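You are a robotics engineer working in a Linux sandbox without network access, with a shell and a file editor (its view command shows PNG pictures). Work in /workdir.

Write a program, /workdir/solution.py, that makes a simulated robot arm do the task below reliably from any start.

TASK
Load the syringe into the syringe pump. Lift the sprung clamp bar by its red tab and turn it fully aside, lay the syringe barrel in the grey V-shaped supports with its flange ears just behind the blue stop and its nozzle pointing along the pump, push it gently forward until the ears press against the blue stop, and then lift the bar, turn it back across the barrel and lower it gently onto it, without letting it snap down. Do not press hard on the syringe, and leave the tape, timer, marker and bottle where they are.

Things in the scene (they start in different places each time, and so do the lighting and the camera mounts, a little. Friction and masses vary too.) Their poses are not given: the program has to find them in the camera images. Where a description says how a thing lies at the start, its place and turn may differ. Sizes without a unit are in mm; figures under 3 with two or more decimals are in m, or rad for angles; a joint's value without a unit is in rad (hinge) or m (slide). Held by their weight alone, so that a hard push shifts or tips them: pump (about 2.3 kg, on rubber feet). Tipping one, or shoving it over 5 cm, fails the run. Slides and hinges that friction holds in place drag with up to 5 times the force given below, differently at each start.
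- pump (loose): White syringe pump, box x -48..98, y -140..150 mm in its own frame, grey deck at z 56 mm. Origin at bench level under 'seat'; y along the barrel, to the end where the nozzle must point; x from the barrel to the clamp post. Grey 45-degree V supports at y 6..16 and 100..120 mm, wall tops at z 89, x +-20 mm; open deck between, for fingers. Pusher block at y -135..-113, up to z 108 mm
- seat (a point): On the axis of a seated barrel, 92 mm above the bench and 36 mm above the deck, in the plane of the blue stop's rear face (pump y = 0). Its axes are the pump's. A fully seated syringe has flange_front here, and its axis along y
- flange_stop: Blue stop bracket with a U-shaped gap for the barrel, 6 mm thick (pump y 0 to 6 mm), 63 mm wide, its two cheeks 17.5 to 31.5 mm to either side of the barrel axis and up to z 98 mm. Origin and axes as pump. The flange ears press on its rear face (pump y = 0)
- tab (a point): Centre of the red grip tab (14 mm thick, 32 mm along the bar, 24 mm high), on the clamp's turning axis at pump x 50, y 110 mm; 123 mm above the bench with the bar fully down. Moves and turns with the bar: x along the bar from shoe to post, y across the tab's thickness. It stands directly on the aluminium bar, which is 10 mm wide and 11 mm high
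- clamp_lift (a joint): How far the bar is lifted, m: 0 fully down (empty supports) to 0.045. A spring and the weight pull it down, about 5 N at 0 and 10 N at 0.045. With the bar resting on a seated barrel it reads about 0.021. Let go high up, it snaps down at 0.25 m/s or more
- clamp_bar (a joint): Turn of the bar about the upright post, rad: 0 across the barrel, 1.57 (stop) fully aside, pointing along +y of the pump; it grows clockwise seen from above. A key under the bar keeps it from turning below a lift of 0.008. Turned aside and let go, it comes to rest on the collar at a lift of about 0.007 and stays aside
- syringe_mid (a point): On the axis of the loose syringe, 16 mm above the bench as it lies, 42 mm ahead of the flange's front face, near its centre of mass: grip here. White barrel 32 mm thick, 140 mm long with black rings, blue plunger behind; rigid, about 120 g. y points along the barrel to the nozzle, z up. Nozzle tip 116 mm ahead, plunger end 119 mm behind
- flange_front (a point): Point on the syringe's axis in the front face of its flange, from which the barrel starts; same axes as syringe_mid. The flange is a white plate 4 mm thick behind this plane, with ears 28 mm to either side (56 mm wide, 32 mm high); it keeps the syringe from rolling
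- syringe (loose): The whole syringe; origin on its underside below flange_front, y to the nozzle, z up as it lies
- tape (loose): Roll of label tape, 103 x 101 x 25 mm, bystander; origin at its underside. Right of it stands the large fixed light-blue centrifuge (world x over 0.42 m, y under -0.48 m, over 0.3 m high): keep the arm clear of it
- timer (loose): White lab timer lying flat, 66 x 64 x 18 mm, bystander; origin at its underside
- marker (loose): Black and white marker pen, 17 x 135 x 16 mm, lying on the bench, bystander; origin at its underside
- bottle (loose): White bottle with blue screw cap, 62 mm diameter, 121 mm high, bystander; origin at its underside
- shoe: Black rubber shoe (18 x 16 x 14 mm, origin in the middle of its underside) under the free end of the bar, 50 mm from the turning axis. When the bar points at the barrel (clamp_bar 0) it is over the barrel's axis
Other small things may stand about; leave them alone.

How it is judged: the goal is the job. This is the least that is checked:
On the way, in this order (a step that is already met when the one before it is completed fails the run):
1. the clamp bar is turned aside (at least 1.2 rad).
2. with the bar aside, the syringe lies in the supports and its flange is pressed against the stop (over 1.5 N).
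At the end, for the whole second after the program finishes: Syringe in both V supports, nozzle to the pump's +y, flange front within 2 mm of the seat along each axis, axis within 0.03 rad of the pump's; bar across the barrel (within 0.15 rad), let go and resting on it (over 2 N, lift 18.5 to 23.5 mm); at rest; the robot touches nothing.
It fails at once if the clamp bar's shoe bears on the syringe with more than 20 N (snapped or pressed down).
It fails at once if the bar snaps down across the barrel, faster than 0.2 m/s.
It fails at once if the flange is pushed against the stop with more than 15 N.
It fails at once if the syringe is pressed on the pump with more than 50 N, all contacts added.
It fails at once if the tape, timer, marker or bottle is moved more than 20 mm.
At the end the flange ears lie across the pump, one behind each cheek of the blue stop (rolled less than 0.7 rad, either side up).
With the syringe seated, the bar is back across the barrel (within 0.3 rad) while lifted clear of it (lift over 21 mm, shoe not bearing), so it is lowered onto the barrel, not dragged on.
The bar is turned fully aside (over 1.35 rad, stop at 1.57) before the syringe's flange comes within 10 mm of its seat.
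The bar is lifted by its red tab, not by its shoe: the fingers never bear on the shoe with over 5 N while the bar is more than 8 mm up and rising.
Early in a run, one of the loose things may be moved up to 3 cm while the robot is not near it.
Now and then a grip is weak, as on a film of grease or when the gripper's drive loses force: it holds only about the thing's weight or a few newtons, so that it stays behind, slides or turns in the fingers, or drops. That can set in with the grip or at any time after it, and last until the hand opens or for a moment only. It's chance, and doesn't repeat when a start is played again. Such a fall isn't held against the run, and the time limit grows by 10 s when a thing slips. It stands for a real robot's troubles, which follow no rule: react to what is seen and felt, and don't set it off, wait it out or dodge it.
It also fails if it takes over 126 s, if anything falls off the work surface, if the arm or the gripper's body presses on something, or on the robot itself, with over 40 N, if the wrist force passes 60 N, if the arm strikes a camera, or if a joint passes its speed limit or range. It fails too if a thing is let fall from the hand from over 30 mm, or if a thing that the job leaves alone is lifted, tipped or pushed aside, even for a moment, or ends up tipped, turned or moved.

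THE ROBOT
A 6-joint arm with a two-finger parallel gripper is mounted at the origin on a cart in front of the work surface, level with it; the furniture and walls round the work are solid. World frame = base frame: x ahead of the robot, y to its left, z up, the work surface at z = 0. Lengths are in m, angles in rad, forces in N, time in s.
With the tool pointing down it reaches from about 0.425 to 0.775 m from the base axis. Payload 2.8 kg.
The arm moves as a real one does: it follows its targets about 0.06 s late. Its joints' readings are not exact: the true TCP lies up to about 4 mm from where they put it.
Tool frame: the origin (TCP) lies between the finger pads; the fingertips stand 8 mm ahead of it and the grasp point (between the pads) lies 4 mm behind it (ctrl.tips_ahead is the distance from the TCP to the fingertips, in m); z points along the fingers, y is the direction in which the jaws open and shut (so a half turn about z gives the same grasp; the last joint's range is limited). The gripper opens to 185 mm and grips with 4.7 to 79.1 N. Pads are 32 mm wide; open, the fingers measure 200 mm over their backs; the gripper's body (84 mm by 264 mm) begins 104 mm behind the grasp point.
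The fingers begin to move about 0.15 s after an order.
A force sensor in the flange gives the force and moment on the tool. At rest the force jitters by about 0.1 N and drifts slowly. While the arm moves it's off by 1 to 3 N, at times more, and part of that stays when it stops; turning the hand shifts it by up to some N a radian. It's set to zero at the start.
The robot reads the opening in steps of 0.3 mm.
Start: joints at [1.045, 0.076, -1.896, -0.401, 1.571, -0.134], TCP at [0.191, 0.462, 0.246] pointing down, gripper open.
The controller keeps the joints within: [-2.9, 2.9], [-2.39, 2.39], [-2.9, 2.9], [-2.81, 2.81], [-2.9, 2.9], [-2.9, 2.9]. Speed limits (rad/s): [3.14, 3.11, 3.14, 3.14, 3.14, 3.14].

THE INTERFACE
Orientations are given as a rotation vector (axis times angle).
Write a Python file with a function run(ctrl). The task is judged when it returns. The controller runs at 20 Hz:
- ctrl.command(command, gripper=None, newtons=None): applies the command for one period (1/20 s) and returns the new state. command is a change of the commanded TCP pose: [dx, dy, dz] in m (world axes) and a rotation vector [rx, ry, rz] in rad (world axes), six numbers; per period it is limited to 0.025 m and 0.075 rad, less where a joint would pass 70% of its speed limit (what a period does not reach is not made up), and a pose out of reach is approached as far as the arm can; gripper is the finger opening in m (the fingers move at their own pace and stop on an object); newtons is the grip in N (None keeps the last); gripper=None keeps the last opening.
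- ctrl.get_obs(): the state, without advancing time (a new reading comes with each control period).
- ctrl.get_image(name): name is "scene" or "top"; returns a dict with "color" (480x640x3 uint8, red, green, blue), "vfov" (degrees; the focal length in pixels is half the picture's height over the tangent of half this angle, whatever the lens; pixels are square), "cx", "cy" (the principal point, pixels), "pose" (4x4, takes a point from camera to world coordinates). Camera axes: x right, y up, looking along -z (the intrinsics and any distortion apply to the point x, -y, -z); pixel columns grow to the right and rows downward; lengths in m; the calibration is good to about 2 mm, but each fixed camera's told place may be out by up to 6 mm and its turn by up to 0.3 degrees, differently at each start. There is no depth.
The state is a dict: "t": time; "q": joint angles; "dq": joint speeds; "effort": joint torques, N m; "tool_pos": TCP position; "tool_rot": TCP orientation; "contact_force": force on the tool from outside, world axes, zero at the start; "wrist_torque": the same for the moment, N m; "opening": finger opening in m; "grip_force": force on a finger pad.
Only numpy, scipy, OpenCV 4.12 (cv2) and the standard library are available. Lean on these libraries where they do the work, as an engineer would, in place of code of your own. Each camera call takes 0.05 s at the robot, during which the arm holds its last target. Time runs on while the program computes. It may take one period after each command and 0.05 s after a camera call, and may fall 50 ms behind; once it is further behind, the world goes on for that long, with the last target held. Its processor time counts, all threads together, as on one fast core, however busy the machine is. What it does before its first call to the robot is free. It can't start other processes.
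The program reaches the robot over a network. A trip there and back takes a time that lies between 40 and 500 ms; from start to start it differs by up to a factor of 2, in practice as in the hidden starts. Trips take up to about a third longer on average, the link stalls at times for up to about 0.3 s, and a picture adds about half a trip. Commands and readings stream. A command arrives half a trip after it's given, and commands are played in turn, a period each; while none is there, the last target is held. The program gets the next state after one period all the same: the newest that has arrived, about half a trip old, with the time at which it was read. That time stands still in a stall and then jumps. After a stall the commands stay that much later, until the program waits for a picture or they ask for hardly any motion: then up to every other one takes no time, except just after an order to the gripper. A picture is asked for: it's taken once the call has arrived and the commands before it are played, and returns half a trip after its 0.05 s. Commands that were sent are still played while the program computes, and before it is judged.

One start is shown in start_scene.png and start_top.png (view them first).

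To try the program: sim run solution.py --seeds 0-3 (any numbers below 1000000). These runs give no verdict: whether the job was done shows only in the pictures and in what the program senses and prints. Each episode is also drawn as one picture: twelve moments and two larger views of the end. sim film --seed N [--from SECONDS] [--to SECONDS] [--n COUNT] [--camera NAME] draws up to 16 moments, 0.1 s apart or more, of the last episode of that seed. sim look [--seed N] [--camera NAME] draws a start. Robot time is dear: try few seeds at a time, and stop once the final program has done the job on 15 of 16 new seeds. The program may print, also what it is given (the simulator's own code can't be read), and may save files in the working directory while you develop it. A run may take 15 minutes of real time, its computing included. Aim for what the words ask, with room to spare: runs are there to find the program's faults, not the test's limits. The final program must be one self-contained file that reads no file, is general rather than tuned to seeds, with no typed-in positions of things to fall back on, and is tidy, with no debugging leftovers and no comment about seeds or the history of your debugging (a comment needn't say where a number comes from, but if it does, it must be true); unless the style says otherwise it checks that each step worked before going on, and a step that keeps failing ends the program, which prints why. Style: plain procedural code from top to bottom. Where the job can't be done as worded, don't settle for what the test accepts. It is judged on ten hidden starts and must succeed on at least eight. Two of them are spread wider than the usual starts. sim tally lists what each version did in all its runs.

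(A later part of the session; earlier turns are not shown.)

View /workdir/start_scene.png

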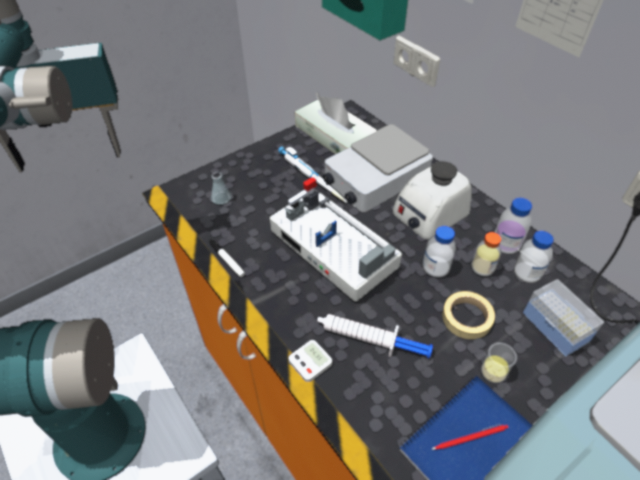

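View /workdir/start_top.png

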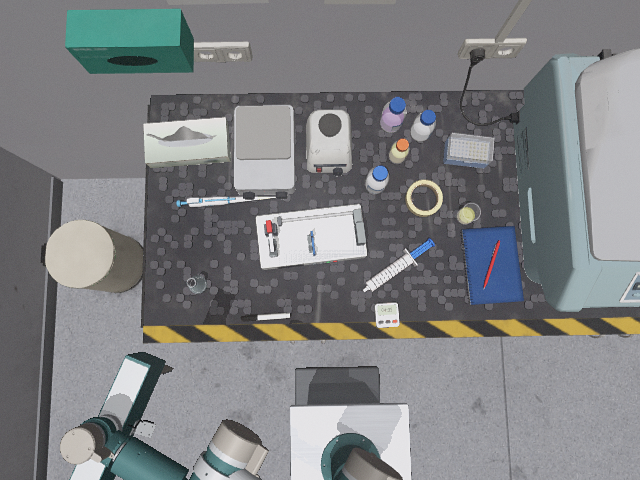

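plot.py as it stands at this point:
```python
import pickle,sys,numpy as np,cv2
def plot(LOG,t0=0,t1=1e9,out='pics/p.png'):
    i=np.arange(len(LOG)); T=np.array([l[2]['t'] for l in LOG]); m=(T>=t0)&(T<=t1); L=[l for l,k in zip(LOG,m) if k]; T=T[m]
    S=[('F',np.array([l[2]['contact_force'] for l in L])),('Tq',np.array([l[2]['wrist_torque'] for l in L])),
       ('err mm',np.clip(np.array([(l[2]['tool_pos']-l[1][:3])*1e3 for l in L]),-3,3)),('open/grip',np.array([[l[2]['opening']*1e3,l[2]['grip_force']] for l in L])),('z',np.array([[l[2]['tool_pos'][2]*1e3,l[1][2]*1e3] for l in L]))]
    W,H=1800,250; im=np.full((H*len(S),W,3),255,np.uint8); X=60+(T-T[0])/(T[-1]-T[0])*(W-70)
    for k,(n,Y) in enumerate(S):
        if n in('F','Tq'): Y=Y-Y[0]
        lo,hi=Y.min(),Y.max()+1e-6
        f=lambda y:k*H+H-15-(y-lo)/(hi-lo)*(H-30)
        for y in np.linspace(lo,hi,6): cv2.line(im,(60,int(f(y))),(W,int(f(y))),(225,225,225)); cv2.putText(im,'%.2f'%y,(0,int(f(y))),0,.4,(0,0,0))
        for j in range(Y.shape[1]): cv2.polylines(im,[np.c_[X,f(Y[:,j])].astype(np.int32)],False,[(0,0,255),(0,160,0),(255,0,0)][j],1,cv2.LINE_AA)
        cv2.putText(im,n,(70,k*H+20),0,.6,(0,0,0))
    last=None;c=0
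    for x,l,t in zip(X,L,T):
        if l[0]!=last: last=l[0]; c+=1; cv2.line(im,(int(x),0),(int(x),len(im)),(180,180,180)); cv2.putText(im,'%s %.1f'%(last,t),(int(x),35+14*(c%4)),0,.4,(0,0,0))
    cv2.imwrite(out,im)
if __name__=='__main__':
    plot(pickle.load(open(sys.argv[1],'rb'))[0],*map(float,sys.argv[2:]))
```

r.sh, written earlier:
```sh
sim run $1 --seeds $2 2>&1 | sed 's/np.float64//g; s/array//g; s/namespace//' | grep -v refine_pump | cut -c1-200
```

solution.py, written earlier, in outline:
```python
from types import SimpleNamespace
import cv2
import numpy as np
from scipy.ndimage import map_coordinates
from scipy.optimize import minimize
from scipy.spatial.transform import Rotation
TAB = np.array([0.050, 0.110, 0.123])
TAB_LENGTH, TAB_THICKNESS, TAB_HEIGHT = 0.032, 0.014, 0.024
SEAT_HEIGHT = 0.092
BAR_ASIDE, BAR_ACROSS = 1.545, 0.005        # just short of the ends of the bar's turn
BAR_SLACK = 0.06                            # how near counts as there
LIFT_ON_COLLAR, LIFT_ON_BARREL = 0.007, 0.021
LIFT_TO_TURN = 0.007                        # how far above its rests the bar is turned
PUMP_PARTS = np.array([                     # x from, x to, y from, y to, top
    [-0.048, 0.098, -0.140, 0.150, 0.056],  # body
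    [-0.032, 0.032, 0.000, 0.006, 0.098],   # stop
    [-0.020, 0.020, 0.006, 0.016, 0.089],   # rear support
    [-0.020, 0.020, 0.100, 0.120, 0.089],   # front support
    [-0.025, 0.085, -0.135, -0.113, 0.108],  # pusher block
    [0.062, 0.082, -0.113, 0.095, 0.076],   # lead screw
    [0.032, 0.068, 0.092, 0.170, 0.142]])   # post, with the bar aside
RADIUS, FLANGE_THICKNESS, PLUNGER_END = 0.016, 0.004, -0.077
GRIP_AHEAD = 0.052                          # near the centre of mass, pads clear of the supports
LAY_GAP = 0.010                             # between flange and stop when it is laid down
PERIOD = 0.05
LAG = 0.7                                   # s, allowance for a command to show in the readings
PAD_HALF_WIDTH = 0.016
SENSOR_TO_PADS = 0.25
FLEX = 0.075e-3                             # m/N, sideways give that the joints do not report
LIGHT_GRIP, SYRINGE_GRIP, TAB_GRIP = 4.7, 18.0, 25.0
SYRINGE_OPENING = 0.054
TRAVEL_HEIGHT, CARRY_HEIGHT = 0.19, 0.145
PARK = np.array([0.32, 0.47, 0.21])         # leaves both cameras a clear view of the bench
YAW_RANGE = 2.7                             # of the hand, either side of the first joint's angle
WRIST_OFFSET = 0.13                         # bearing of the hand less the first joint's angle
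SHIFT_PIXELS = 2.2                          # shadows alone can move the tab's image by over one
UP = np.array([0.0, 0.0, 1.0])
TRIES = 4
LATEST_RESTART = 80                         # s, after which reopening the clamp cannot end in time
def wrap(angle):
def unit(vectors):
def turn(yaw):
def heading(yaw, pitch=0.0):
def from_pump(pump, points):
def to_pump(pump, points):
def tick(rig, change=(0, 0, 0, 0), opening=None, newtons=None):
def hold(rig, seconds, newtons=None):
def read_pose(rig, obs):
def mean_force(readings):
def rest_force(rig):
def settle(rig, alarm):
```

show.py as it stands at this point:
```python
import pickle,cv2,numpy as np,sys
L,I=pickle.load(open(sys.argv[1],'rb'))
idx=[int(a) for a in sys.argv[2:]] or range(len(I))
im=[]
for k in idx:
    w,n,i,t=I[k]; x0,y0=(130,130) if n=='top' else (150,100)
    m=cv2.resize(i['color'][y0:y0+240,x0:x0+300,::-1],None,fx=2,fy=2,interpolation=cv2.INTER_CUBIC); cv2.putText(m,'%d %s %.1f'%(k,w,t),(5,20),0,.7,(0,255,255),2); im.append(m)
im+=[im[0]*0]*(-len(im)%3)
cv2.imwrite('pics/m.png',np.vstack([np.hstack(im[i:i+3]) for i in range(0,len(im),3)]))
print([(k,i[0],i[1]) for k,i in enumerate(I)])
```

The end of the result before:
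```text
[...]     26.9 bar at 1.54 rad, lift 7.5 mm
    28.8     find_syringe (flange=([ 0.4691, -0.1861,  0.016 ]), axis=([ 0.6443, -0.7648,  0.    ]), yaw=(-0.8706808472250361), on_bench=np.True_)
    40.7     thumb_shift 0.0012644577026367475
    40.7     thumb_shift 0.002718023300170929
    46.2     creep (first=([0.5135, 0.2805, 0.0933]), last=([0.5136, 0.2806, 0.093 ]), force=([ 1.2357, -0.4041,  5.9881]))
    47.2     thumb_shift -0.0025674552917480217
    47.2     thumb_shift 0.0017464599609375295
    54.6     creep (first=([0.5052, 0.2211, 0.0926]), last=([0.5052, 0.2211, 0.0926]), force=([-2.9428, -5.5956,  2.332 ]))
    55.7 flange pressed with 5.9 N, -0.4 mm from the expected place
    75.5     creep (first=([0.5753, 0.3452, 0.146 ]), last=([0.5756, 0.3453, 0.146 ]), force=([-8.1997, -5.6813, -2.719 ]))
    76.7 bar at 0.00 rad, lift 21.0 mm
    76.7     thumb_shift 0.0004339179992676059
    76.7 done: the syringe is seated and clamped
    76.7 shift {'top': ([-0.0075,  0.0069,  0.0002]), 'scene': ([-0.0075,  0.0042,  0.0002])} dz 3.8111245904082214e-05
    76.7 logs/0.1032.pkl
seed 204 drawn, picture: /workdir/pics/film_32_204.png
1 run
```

```bash
cd /workdir && sim run solution.py --seeds 208-211 2>&1 | tail -60
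```

```text
seed 208: ran (75.13 s, 0.16 s of it while the program computed)
  peaks (forces smoothed over 0.04 s; joint_speed as a share of its limit): {'wrist_N': 14.17, 'joint_speed': 0.37}
  printed:
    bar at 1.53 rad, lift 8.1 mm
    flange pressed with 5.5 N, -0.1 mm from the expected place
    bar at 0.01 rad, lift 20.7 mm
    done: the syringe is seated and clamped
seed 209: ran (80.18 s, 0.23 s of it while the program computed)
  peaks (forces smoothed over 0.04 s; joint_speed as a share of its limit): {'wrist_N': 12.3, 'joint_speed': 0.37}
  printed:
    bar at 1.54 rad, lift 8.4 mm
    flange pressed with 5.5 N, +0.2 mm from the expected place
    bar at 0.00 rad, lift 20.9 mm
    done: the syringe is seated and clamped
seed 210: ran (74.24 s, 0.13 s of it while the program computed)
  peaks (forces smoothed over 0.04 s; joint_speed as a share of its limit): {'wrist_N': 13.08, 'joint_speed': 0.37}
  printed:
    bar at 1.54 rad, lift 8.4 mm
    flange pressed with 5.3 N, +0.5 mm from the expected place
    bar at 0.01 rad, lift 20.9 mm
    done: the syringe is seated and clamped
seed 211: ran (76.41 s, 0.18 s of it while the program computed)
  peaks (forces smoothed over 0.04 s; joint_speed as a share of its limit): {'wrist_N': 11.48, 'joint_speed': 0.57}
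  printed:
    the pump has moved
    bar at 1.54 rad, lift 7.1 mm
    flange pressed with 5.4 N, -0.6 mm from the expected place
    bar at 0.00 rad, lift 20.4 mm
    done: the syringe is seated and clamped
seed 208 drawn, picture: /workdir/pics/film_36_208.png
seed 209 drawn, picture: /workdir/pics/film_36_209.png
seed 210 drawn, picture: /workdir/pics/film_36_210.png
seed 211 drawn, picture: /workdir/pics/film_36_211.png
4 run
```

```bash
cd /workdir && sim run solution.py --seeds 212-215 2>&1 | tail -60
```

View /workdir/pics/film_36_211.png

```text
seed 212: ran (88.18 s, 0.23 s of it while the program computed)
  peaks (forces smoothed over 0.04 s; joint_speed as a share of its limit): {'wrist_N': 15.73, 'joint_speed': 0.58}
  printed:
    the pump has moved
    bar at 1.54 rad, lift 8.1 mm
    flange pressed with 7.1 N, -0.3 mm from the expected place
    bar at 0.01 rad, lift 21.0 mm
    done: the syringe is seated and clamped
seed 213: ran (15.28 s)
  peaks (forces smoothed over 0.04 s; joint_speed as a share of its limit): {'wrist_N': 10.02, 'joint_speed': 0.23}
  printed:
    stopped: the fingers closed without meeting the tab
seed 214: ran (77.58 s, 0.13 s of it while the program computed)
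  peaks (forces smoothed over 0.04 s; joint_speed as a share of its limit): {'wrist_N': 14.11, 'joint_speed': 0.58}
  printed:
    bar at 1.54 rad, lift 8.7 mm
    flange pressed with 5.9 N, +0.4 mm from the expected place
    bar at 0.00 rad, lift 20.8 mm
    done: the syringe is seated and clamped
seed 215: ran (81.33 s, 0.13 s of it while the program computed)
  peaks (forces smoothed over 0.04 s; joint_speed as a share of its limit): {'wrist_N': 14.19, 'joint_speed': 0.37}
  printed:
    bar at 1.54 rad, lift 7.5 mm
    flange pressed with 6.0 N, -0.4 mm from the expected place
    bar at 0.00 rad, lift 20.8 mm
    done: the syringe is seated and clamped
seed 212 drawn, picture: /workdir/pics/film_40_212.png
seed 213 drawn, picture: /workdir/pics/film_40_213.png
seed 214 drawn, picture: /workdir/pics/film_40_214.png
seed 215 drawn, picture: /workdir/pics/film_40_215.png
4 run
```

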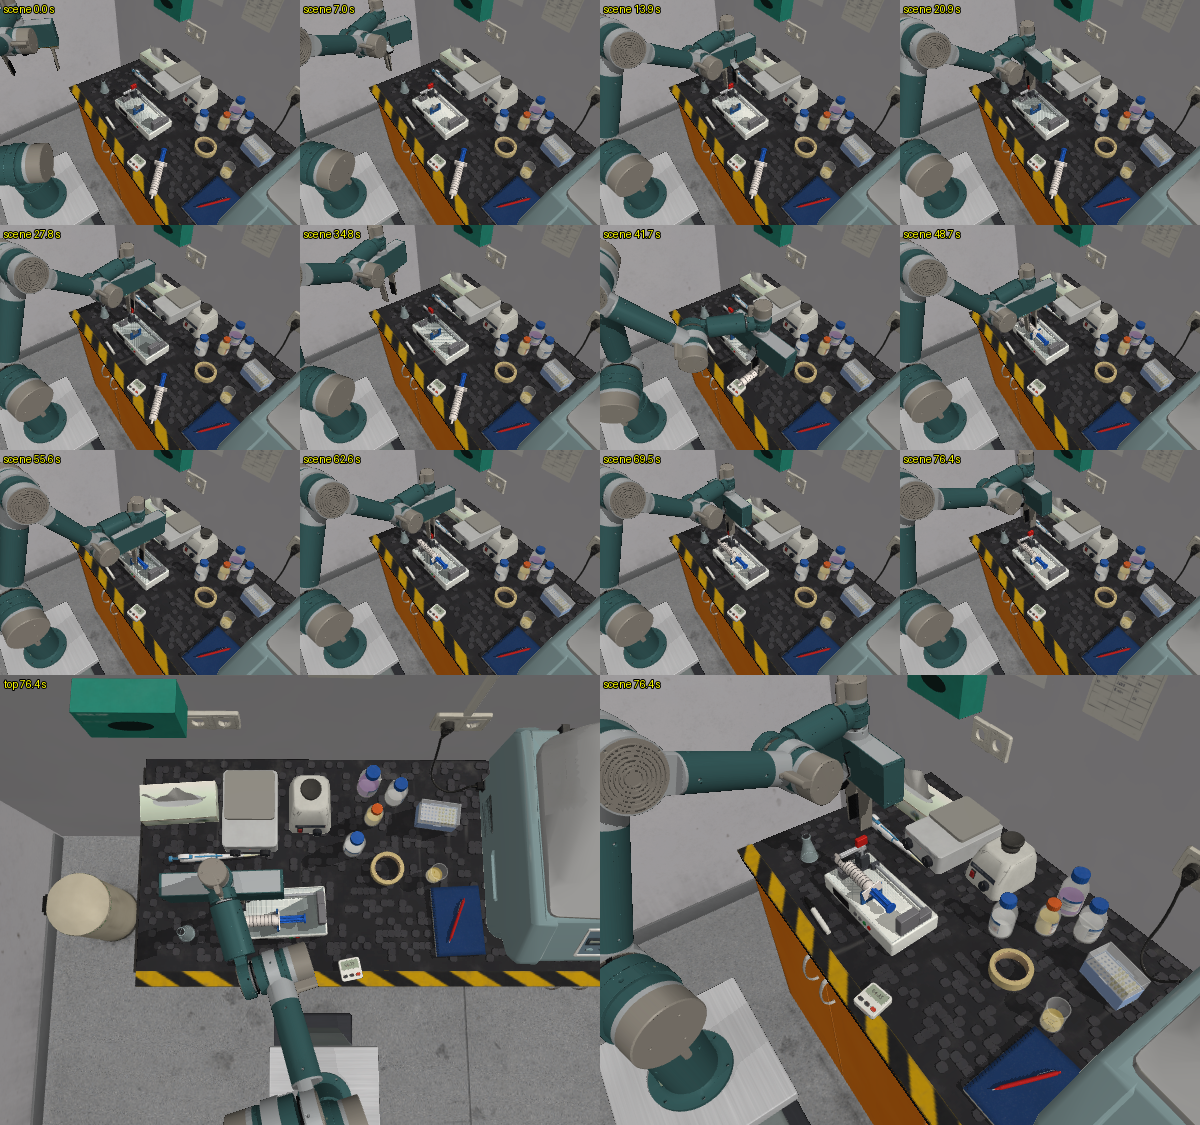

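```bash
cd /workdir && sh r.sh dbg.py 213; L=$(ls -t logs/*.pkl | head -1); echo $L; python3 plot.py $L 0 20; python3 show.py $L
```

View /workdir/pics/film_40_213.png

View /workdir/pics/p.png

```text
seed 213: ran (15.28 s)
  peaks (forces smoothed over 0.04 s; joint_speed as a share of its limit): {'wrist_N': 10.02, 'joint_speed': 0.23}
  printed:
    0.0     find_pump (tab=([0.6098, 0.3618, 0.123 ]), yaw=(-0.03872945035159757), lift=0.0, angle=0.0)
    8.9     creep (first=([0.6102, 0.3624, 0.1428]), last=([0.6106, 0.3626, 0.1424]), force=([-3.5194, -1.3244,  8.7492]))
    13.6 stopped: the fingers closed without meeting the tab
    13.6 shift {'top': ([0., 0., 0.]), 'scene': ([0., 0., 0.])} dz -0.0001953424827266237
    13.6 logs/0.0985.pkl
seed 213 drawn, picture: /workdir/pics/film_41_213.png
1 run
logs/0.0985.pkl
[(0, 'locate_pump', 'scene'), (1, 'locate_pump', 'top'), (2, 'locate_pump', 'scene')]
```

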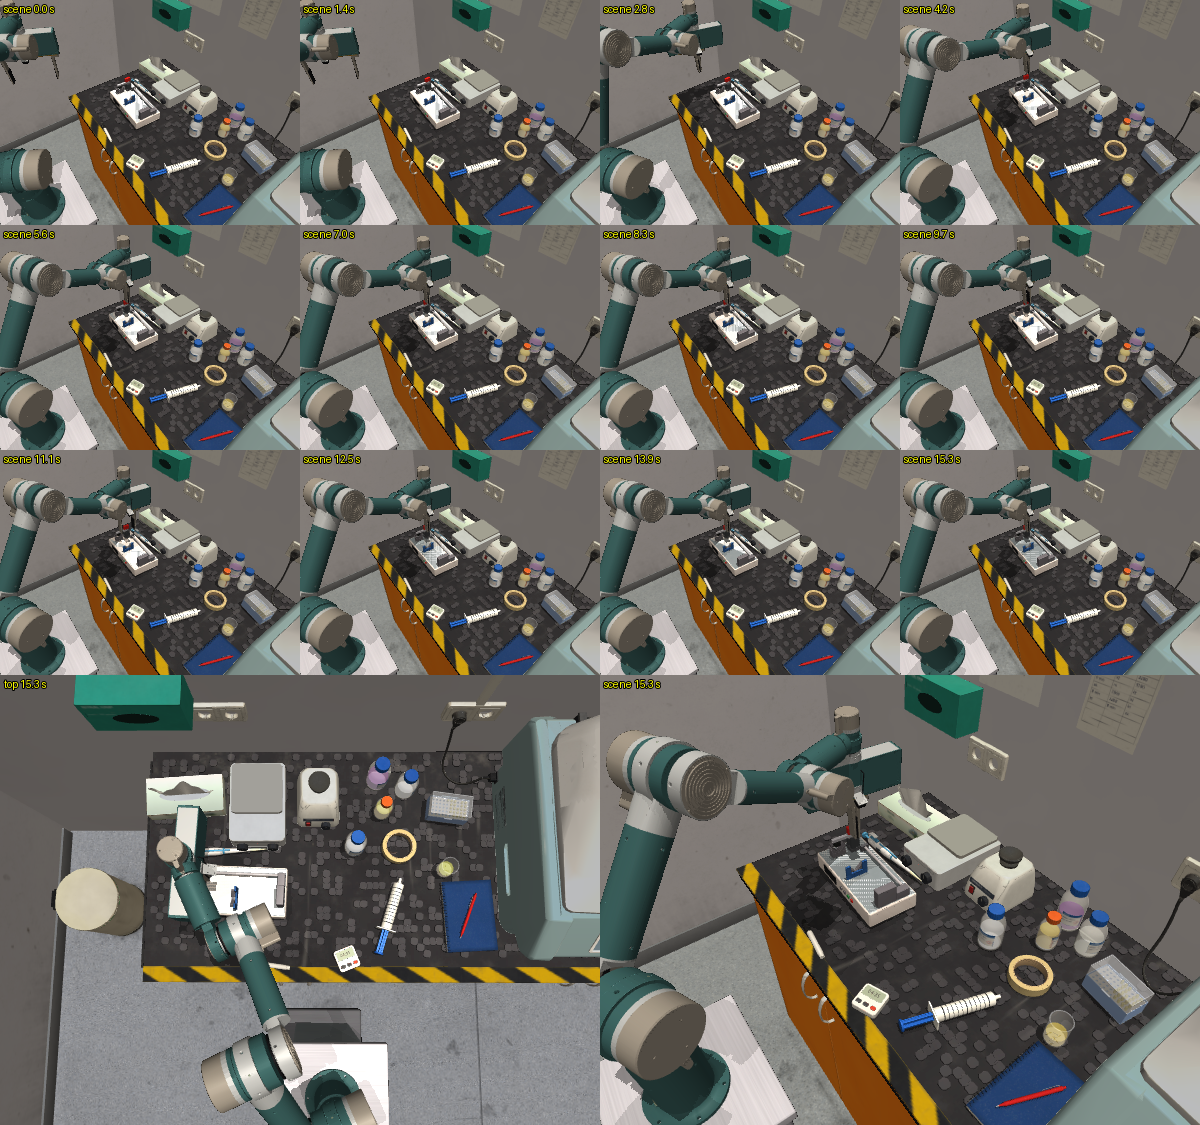

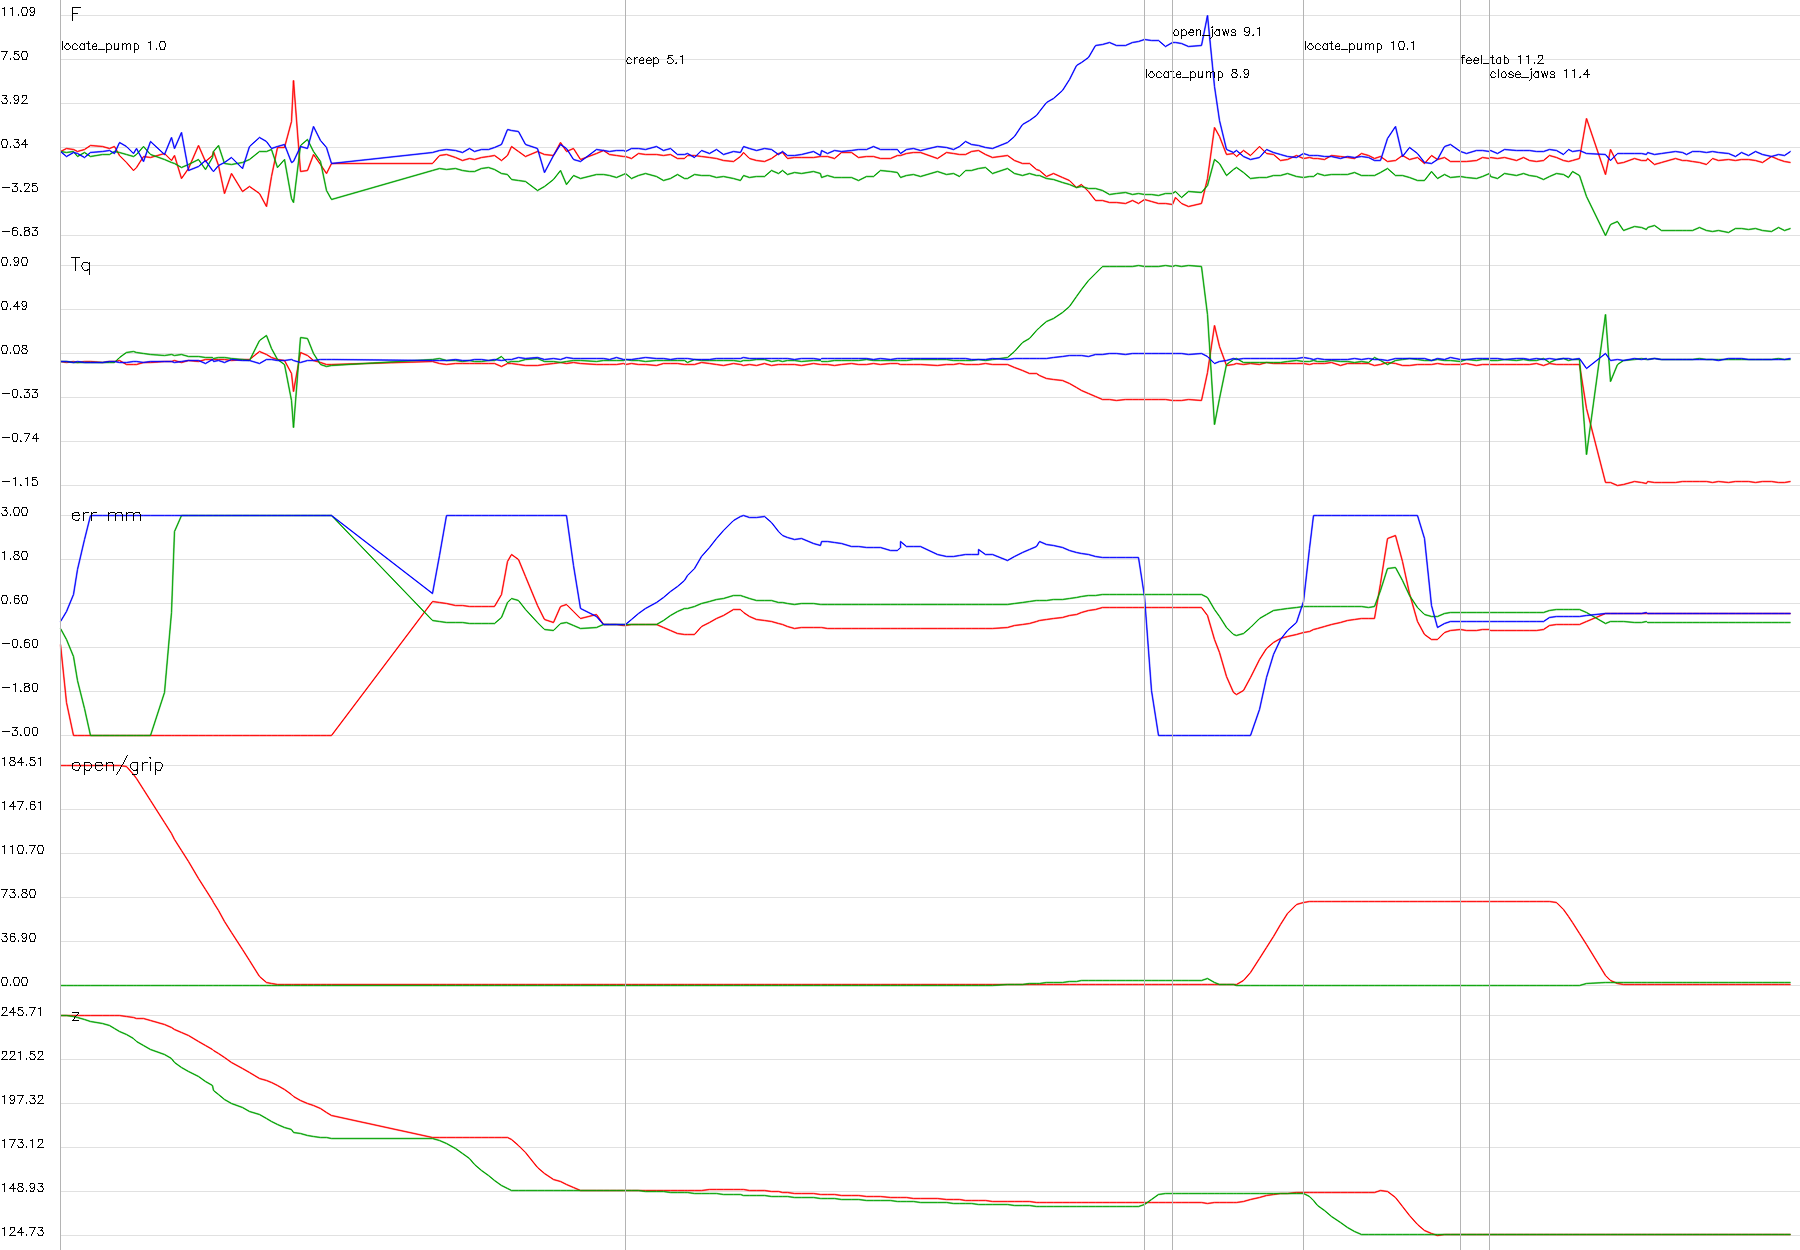

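```bash
cd /workdir && cat > d213.py <<'E'
import pickle,cv2,numpy as np,glob,os
import solution as S
from types import SimpleNamespace as N
class C:
    def __init__(s,im): s.im=im
    def get_image(s,n): return s.im
def view(I,k,shift=np.zeros(3)):
    return S.look(N(ctrl=C(I[k][2]),camera_shift={I[k][1]:shift}),I[k][1])
L,I=pickle.load(open('logs/0.0985.pkl','rb'))
out=[]
for k in range(3):
    v=view(I,k)
    p=S.tab_pixel(v,np.array([.61,.362,.125]),False)
    print(k,I[k][1],I[k][3],p,S.at_height(v,p,.123),v.eye)
    c=S.project(v,np.array([.58,.31,.1])).astype(int)
    m=I[k][2]['color'][c[1]-60:c[1]+60,c[0]-75:c[0]+75,::-1]
    m=cv2.resize(m,None,fx=4,fy=4,interpolation=cv2.INTER_CUBIC); cv2.putText(m,str(k),(5,20),0,.7,(0,255,255),2);out.append(m)
cv2.imwrite('pics/m.png',np.hstack(out))
for f in sorted(glob.glob('logs/*.pkl')):
    L,I=pickle.load(open(f,'rb'))
    if [i[1] for i in I[:3]]!=['scene','top','scene']: continue
    p=S.find_pump(view(I,1))
    r=[S.at_height(view(I,k),S.tab_pixel(view(I,k),p.tab),.123)-p.tab for k in (0,2)]
    print(f,p.tab.round(3),(np.array(r)[:,:2]*1e3).round(1).tolist(),round(I[2][3],2))
E
python3 d213.py; sim film --seed 213 --from 0 --to 7.5 --n 16 --camera top
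```

View /workdir/pics/m.png

```text
0 scene 0 [267.38562092 162.05228758] [0.61260922 0.35266179 0.123     ] [ 0.09852841 -0.54038111  0.89468366]
1 top 0 [215.41666667 217.63888889] [0.60982498 0.36176704 0.123     ] [0.37956083 0.08082361 1.40795801]
2 scene 3.0 [267.6369863  162.34246575] [0.6124876  0.35130075 0.123     ] [ 0.09852841 -0.54038111  0.89468366]
logs/0.0888.pkl [0.502 0.261 0.123] [[8.4, 4.7], [6.9, 3.1]] 2.62
logs/0.0897.pkl [0.61  0.256 0.123] [[-3.4, 2.7], [18.0, 7.4]] 2.91
logs/0.0905.pkl [0.62  0.138 0.123] [[5.8, 7.4], [4.9, 7.5]] 3.68
logs/0.0910.pkl [0.56  0.297 0.123] [[2.8, 0.1], [2.7, 0.0]] 2.73
logs/0.0985.pkl [0.61  0.362 0.123] [[2.8, -9.1], [2.7, -10.5]] 3.0
logs/0.0990.pkl [0.586 0.327 0.123] [[-5.1, 8.2], [4.6, 35.5]] 2.82
logs/0.1002.pkl [0.61  0.248 0.123] [[-5.3, 9.1], [-6.3, 7.6]] 3.0
logs/0.1032.pkl [0.575 0.341 0.123] [[-0.3, 4.6], [-0.8, 3.0]] 2.59
logs/0.1085.pkl [0.562 0.292 0.123] [[0.1, 5.2], [-1.4, 2.9]] 2.61
logs/0.1106.pkl [0.551 0.359 0.123] [[1.6, 3.9], [0.3, 2.2]] 2.95
logs/0.1150.pkl [0.61  0.356 0.123] [[1.3, 7.1], [-0.1, 4.8]] 3.28
logs/0.1214.pkl [0.494 0.247 0.123] [[4.7, 9.7], [4.0, 8.6]] 2.52
picture: /workdir/pics/part_0_213.png
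```

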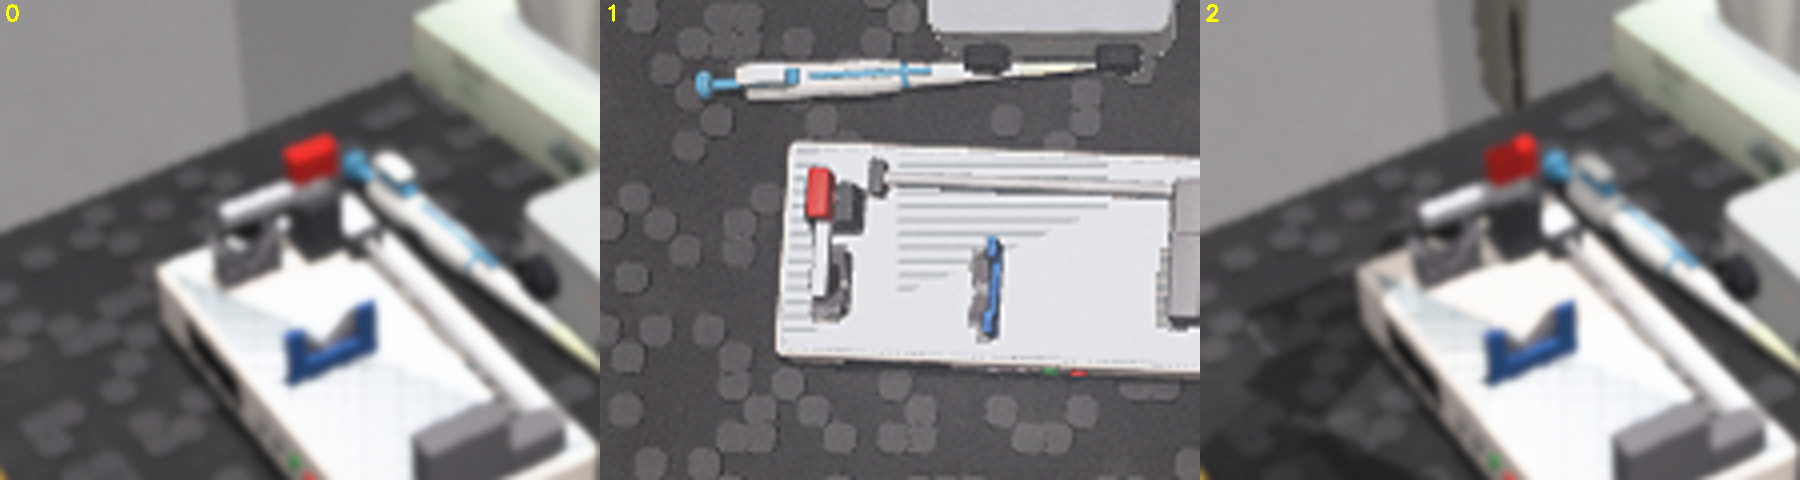

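View /workdir/pics/part_0_213.png

```bash
cd /workdir && python3 - <<'E'
import pickle,cv2,numpy as np
L,I=pickle.load(open('logs/0.0985.pkl','rb'))
f=cv2.imread('pics/film_41_213.png'); print(f.shape)
top=cv2.resize(f[675:,:600],(640,480)); sc=cv2.resize(f[675:,600:],(640,480))
z=lambda m,x,y:cv2.resize(m[y:y+130,x:x+180],None,fx=5,fy=5,interpolation=cv2.INTER_CUBIC)
cv2.imwrite('pics/m.png',np.vstack([np.hstack([z(I[1][2]['color'][...,::-1],170,160),z(top,170,160)]),np.hstack([z(I[2][2]['color'][...,::-1],200,120),z(sc,200,120)])]))
E
```

View /workdir/pics/m.png

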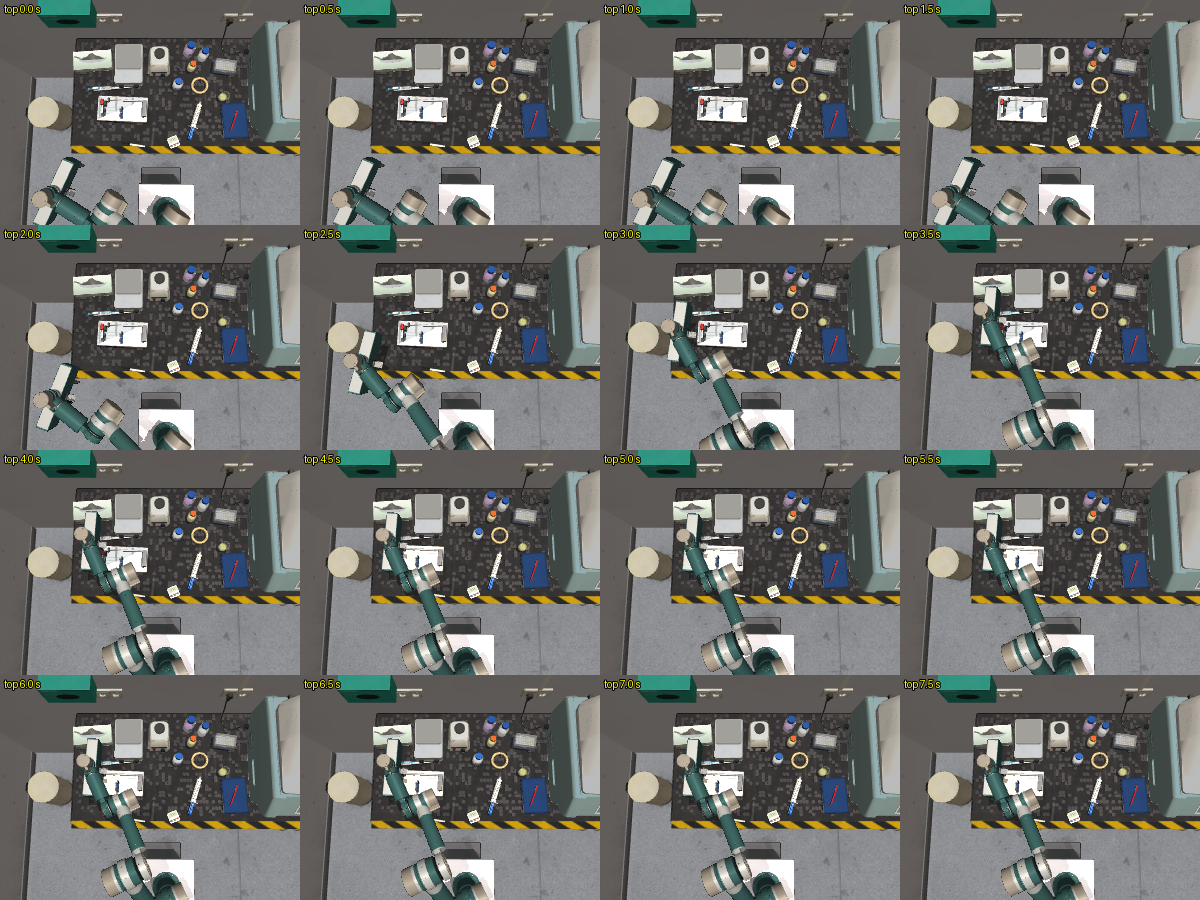

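```text
(1125, 1200, 3)
```

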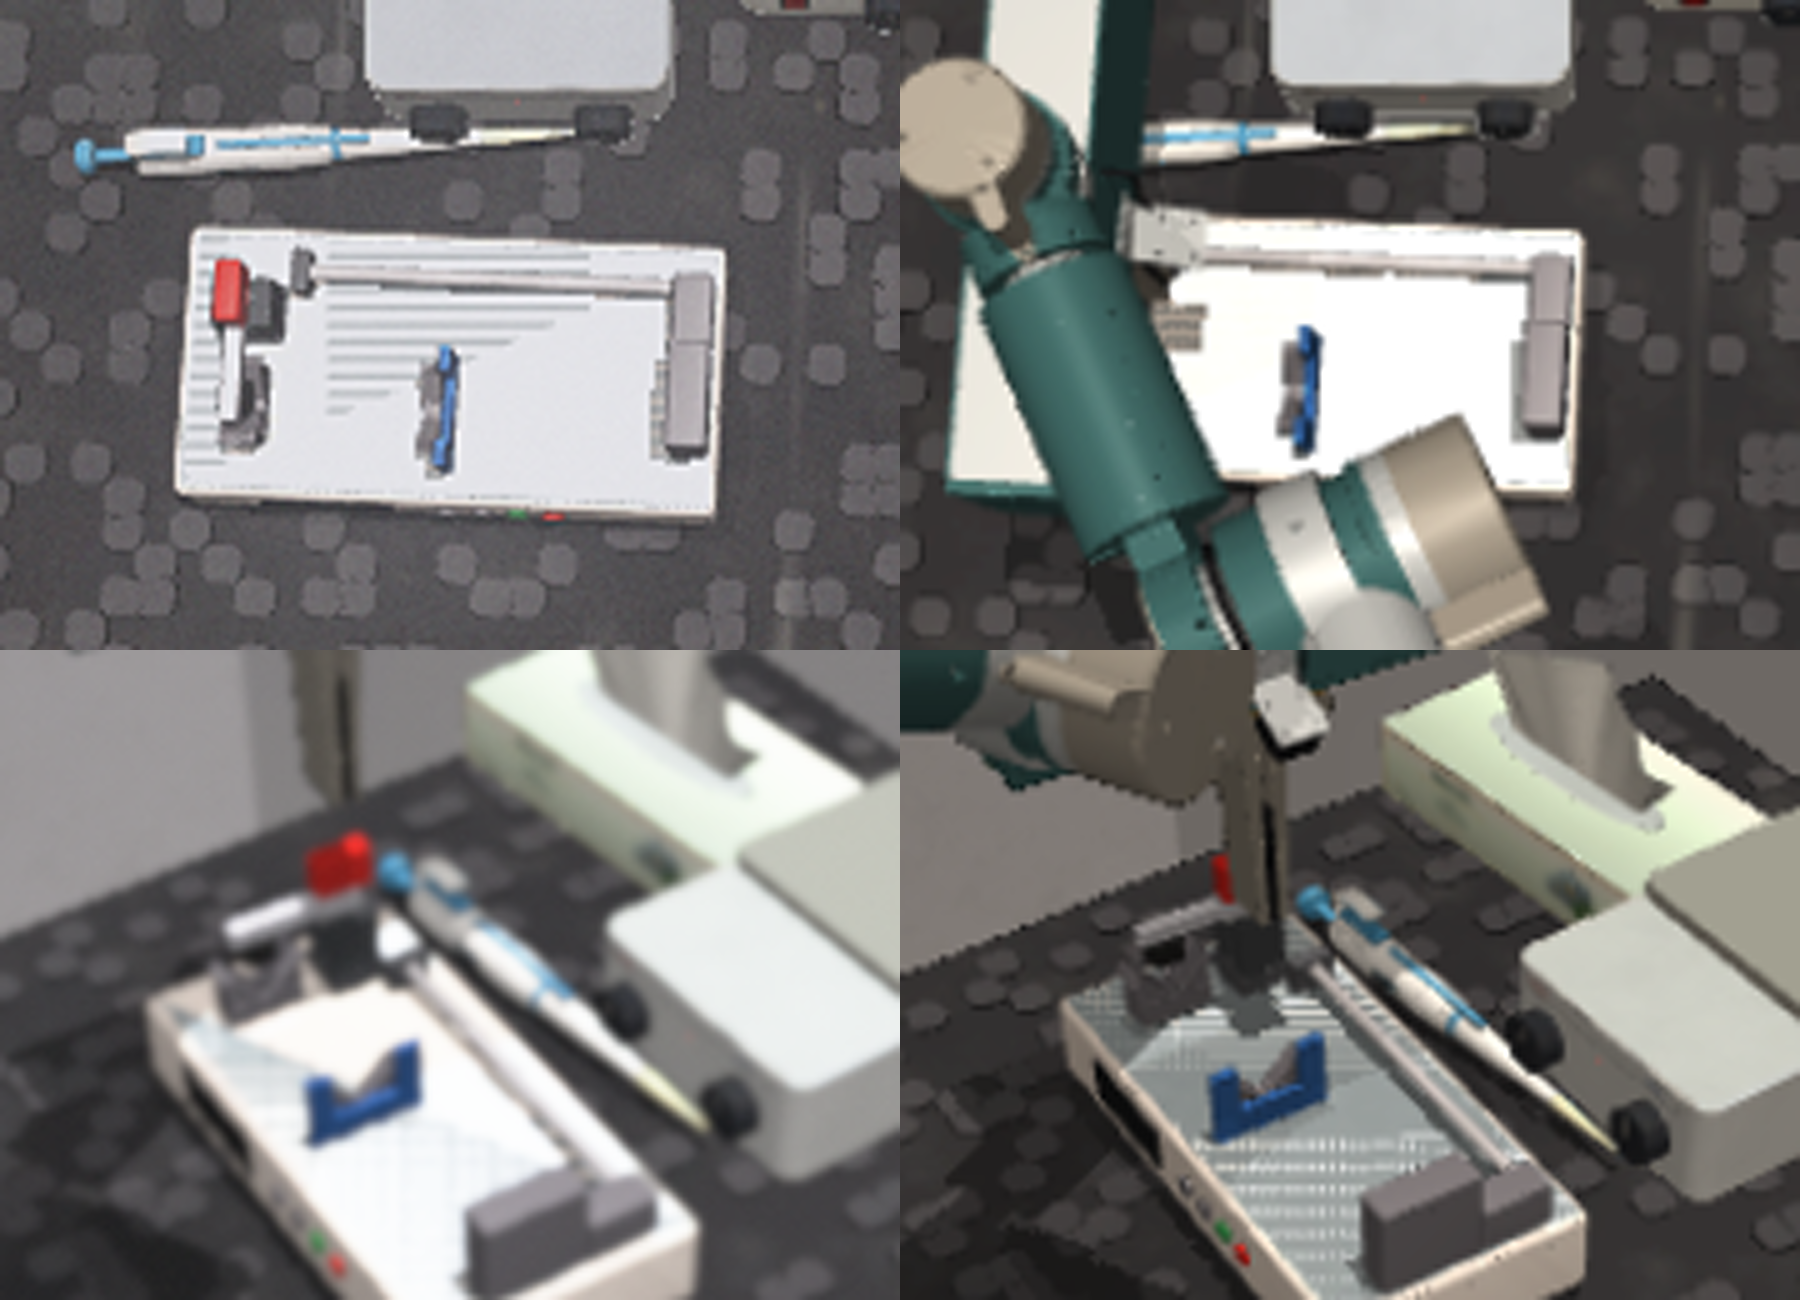

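```bash
cd /workdir && cat > dmove.py <<'E'
import pickle,cv2,numpy as np,glob,os
import solution as S
from types import SimpleNamespace as N
class C:
    def __init__(s,im): s.im=im
    def get_image(s,n): return s.im
def view(I,k): return S.look(N(ctrl=C(I[k][2]),camera_shift={I[k][1]:np.zeros(3)}),I[k][1])
def shift(before,now,pump):
    stop=tuple(S.project(before,S.from_pump(pump,(0,0,0.08))))
    m=cv2.matchTemplate(cv2.getRectSubPix(now.blue,(81,81),stop),cv2.getRectSubPix(before.blue,(41,41),stop),cv2.TM_CCOEFF_NORMED)
    r=cv2.minMaxLoc(m); return np.subtract(r[3],20).tolist(),round(r[1],2)
for f in sorted(glob.glob('logs/*.pkl')):
    L,I=pickle.load(open(f,'rb'))
    if [i[1] for i in I[:3]]!=['scene','top','scene']: continue
    p=S.find_pump(view(I,1)); b=view(I,0)
    ks=[k for k in range(2,len(I)) if I[k][1]=='scene'][:4]
    print(f,[(I[k][0][:6],round(I[k][3]),*shift(b,view(I,k),p)) for k in ks])
E
python3 dmove.py
```

```text
logs/0.0888.pkl [('locate', 3, [0, 0], 0.99), ('load_s', 28, [1, 0], 0.98), ('carry_', 38, [0, 1], 0.8), ('load_s', 46, [-16, 11], 0.42)]
logs/0.0897.pkl [('locate', 3, [6, -6], 0.99), ('locate', 5, [6, -6], 0.99), ('locate', 8, [6, -6], 0.99), ('swing_', 31, [7, -7], 0.98)]
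logs/0.0905.pkl [('locate', 4, [0, 0], 1.0), ('swing_', 31, [-8, 0], 0.99), ('load_s', 34, [-8, 0], 0.99), ('carry_', 45, [-8, 1], 0.76)]
logs/0.0910.pkl [('locate', 3, [0, 0], 0.99), ('load_s', 37, [-1, 0], 0.99), ('carry_', 48, [-2, 0], 0.64), ('load_s', 56, [18, 14], 0.35)]
logs/0.0985.pkl [('locate', 3, [0, 0], 1.0)]
logs/0.0990.pkl [('locate', 3, [-3, -8], 0.99), ('locate', 5, [-3, -8], 0.99), ('locate', 7, [-3, -8], 0.98), ('swing_', 32, [-2, -9], 0.98)]
logs/0.1002.pkl [('locate', 3, [0, 0], 1.0), ('load_s', 27, [0, 0], 0.97)]
logs/0.1032.pkl [('locate', 3, [0, 0], 1.0), ('open_c', 27, [1, 0], 0.96), ('load_s', 29, [2, 0], 0.96), ('carry_', 40, [0, 0], 0.59)]
logs/0.1085.pkl [('locate', 3, [0, 0], 0.98), ('swing_', 26, [0, 0], 0.98), ('load_s', 27, [0, 1], 0.98), ('carry_', 37, [1, 0], 0.57)]
logs/0.1106.pkl [('locate', 3, [0, 0], 0.99), ('swing_', 28, [0, 0], 0.95), ('load_s', 30, [0, -1], 0.97), ('carry_', 42, [0, 0], 0.69)]
logs/0.1150.pkl [('locate', 3, [0, 0], 0.99), ('swing_', 32, [0, -1], 0.98), ('load_s', 34, [0, -1], 0.99), ('carry_', 46, [-3, 0], 0.54)]
logs/0.1214.pkl [('locate', 3, [0, 0], 0.99), ('swing_', 26, [1, -1], 0.96), ('load_s', 28, [1, -1], 0.96), ('carry_', 38, [0, 0], 0.64)]
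```

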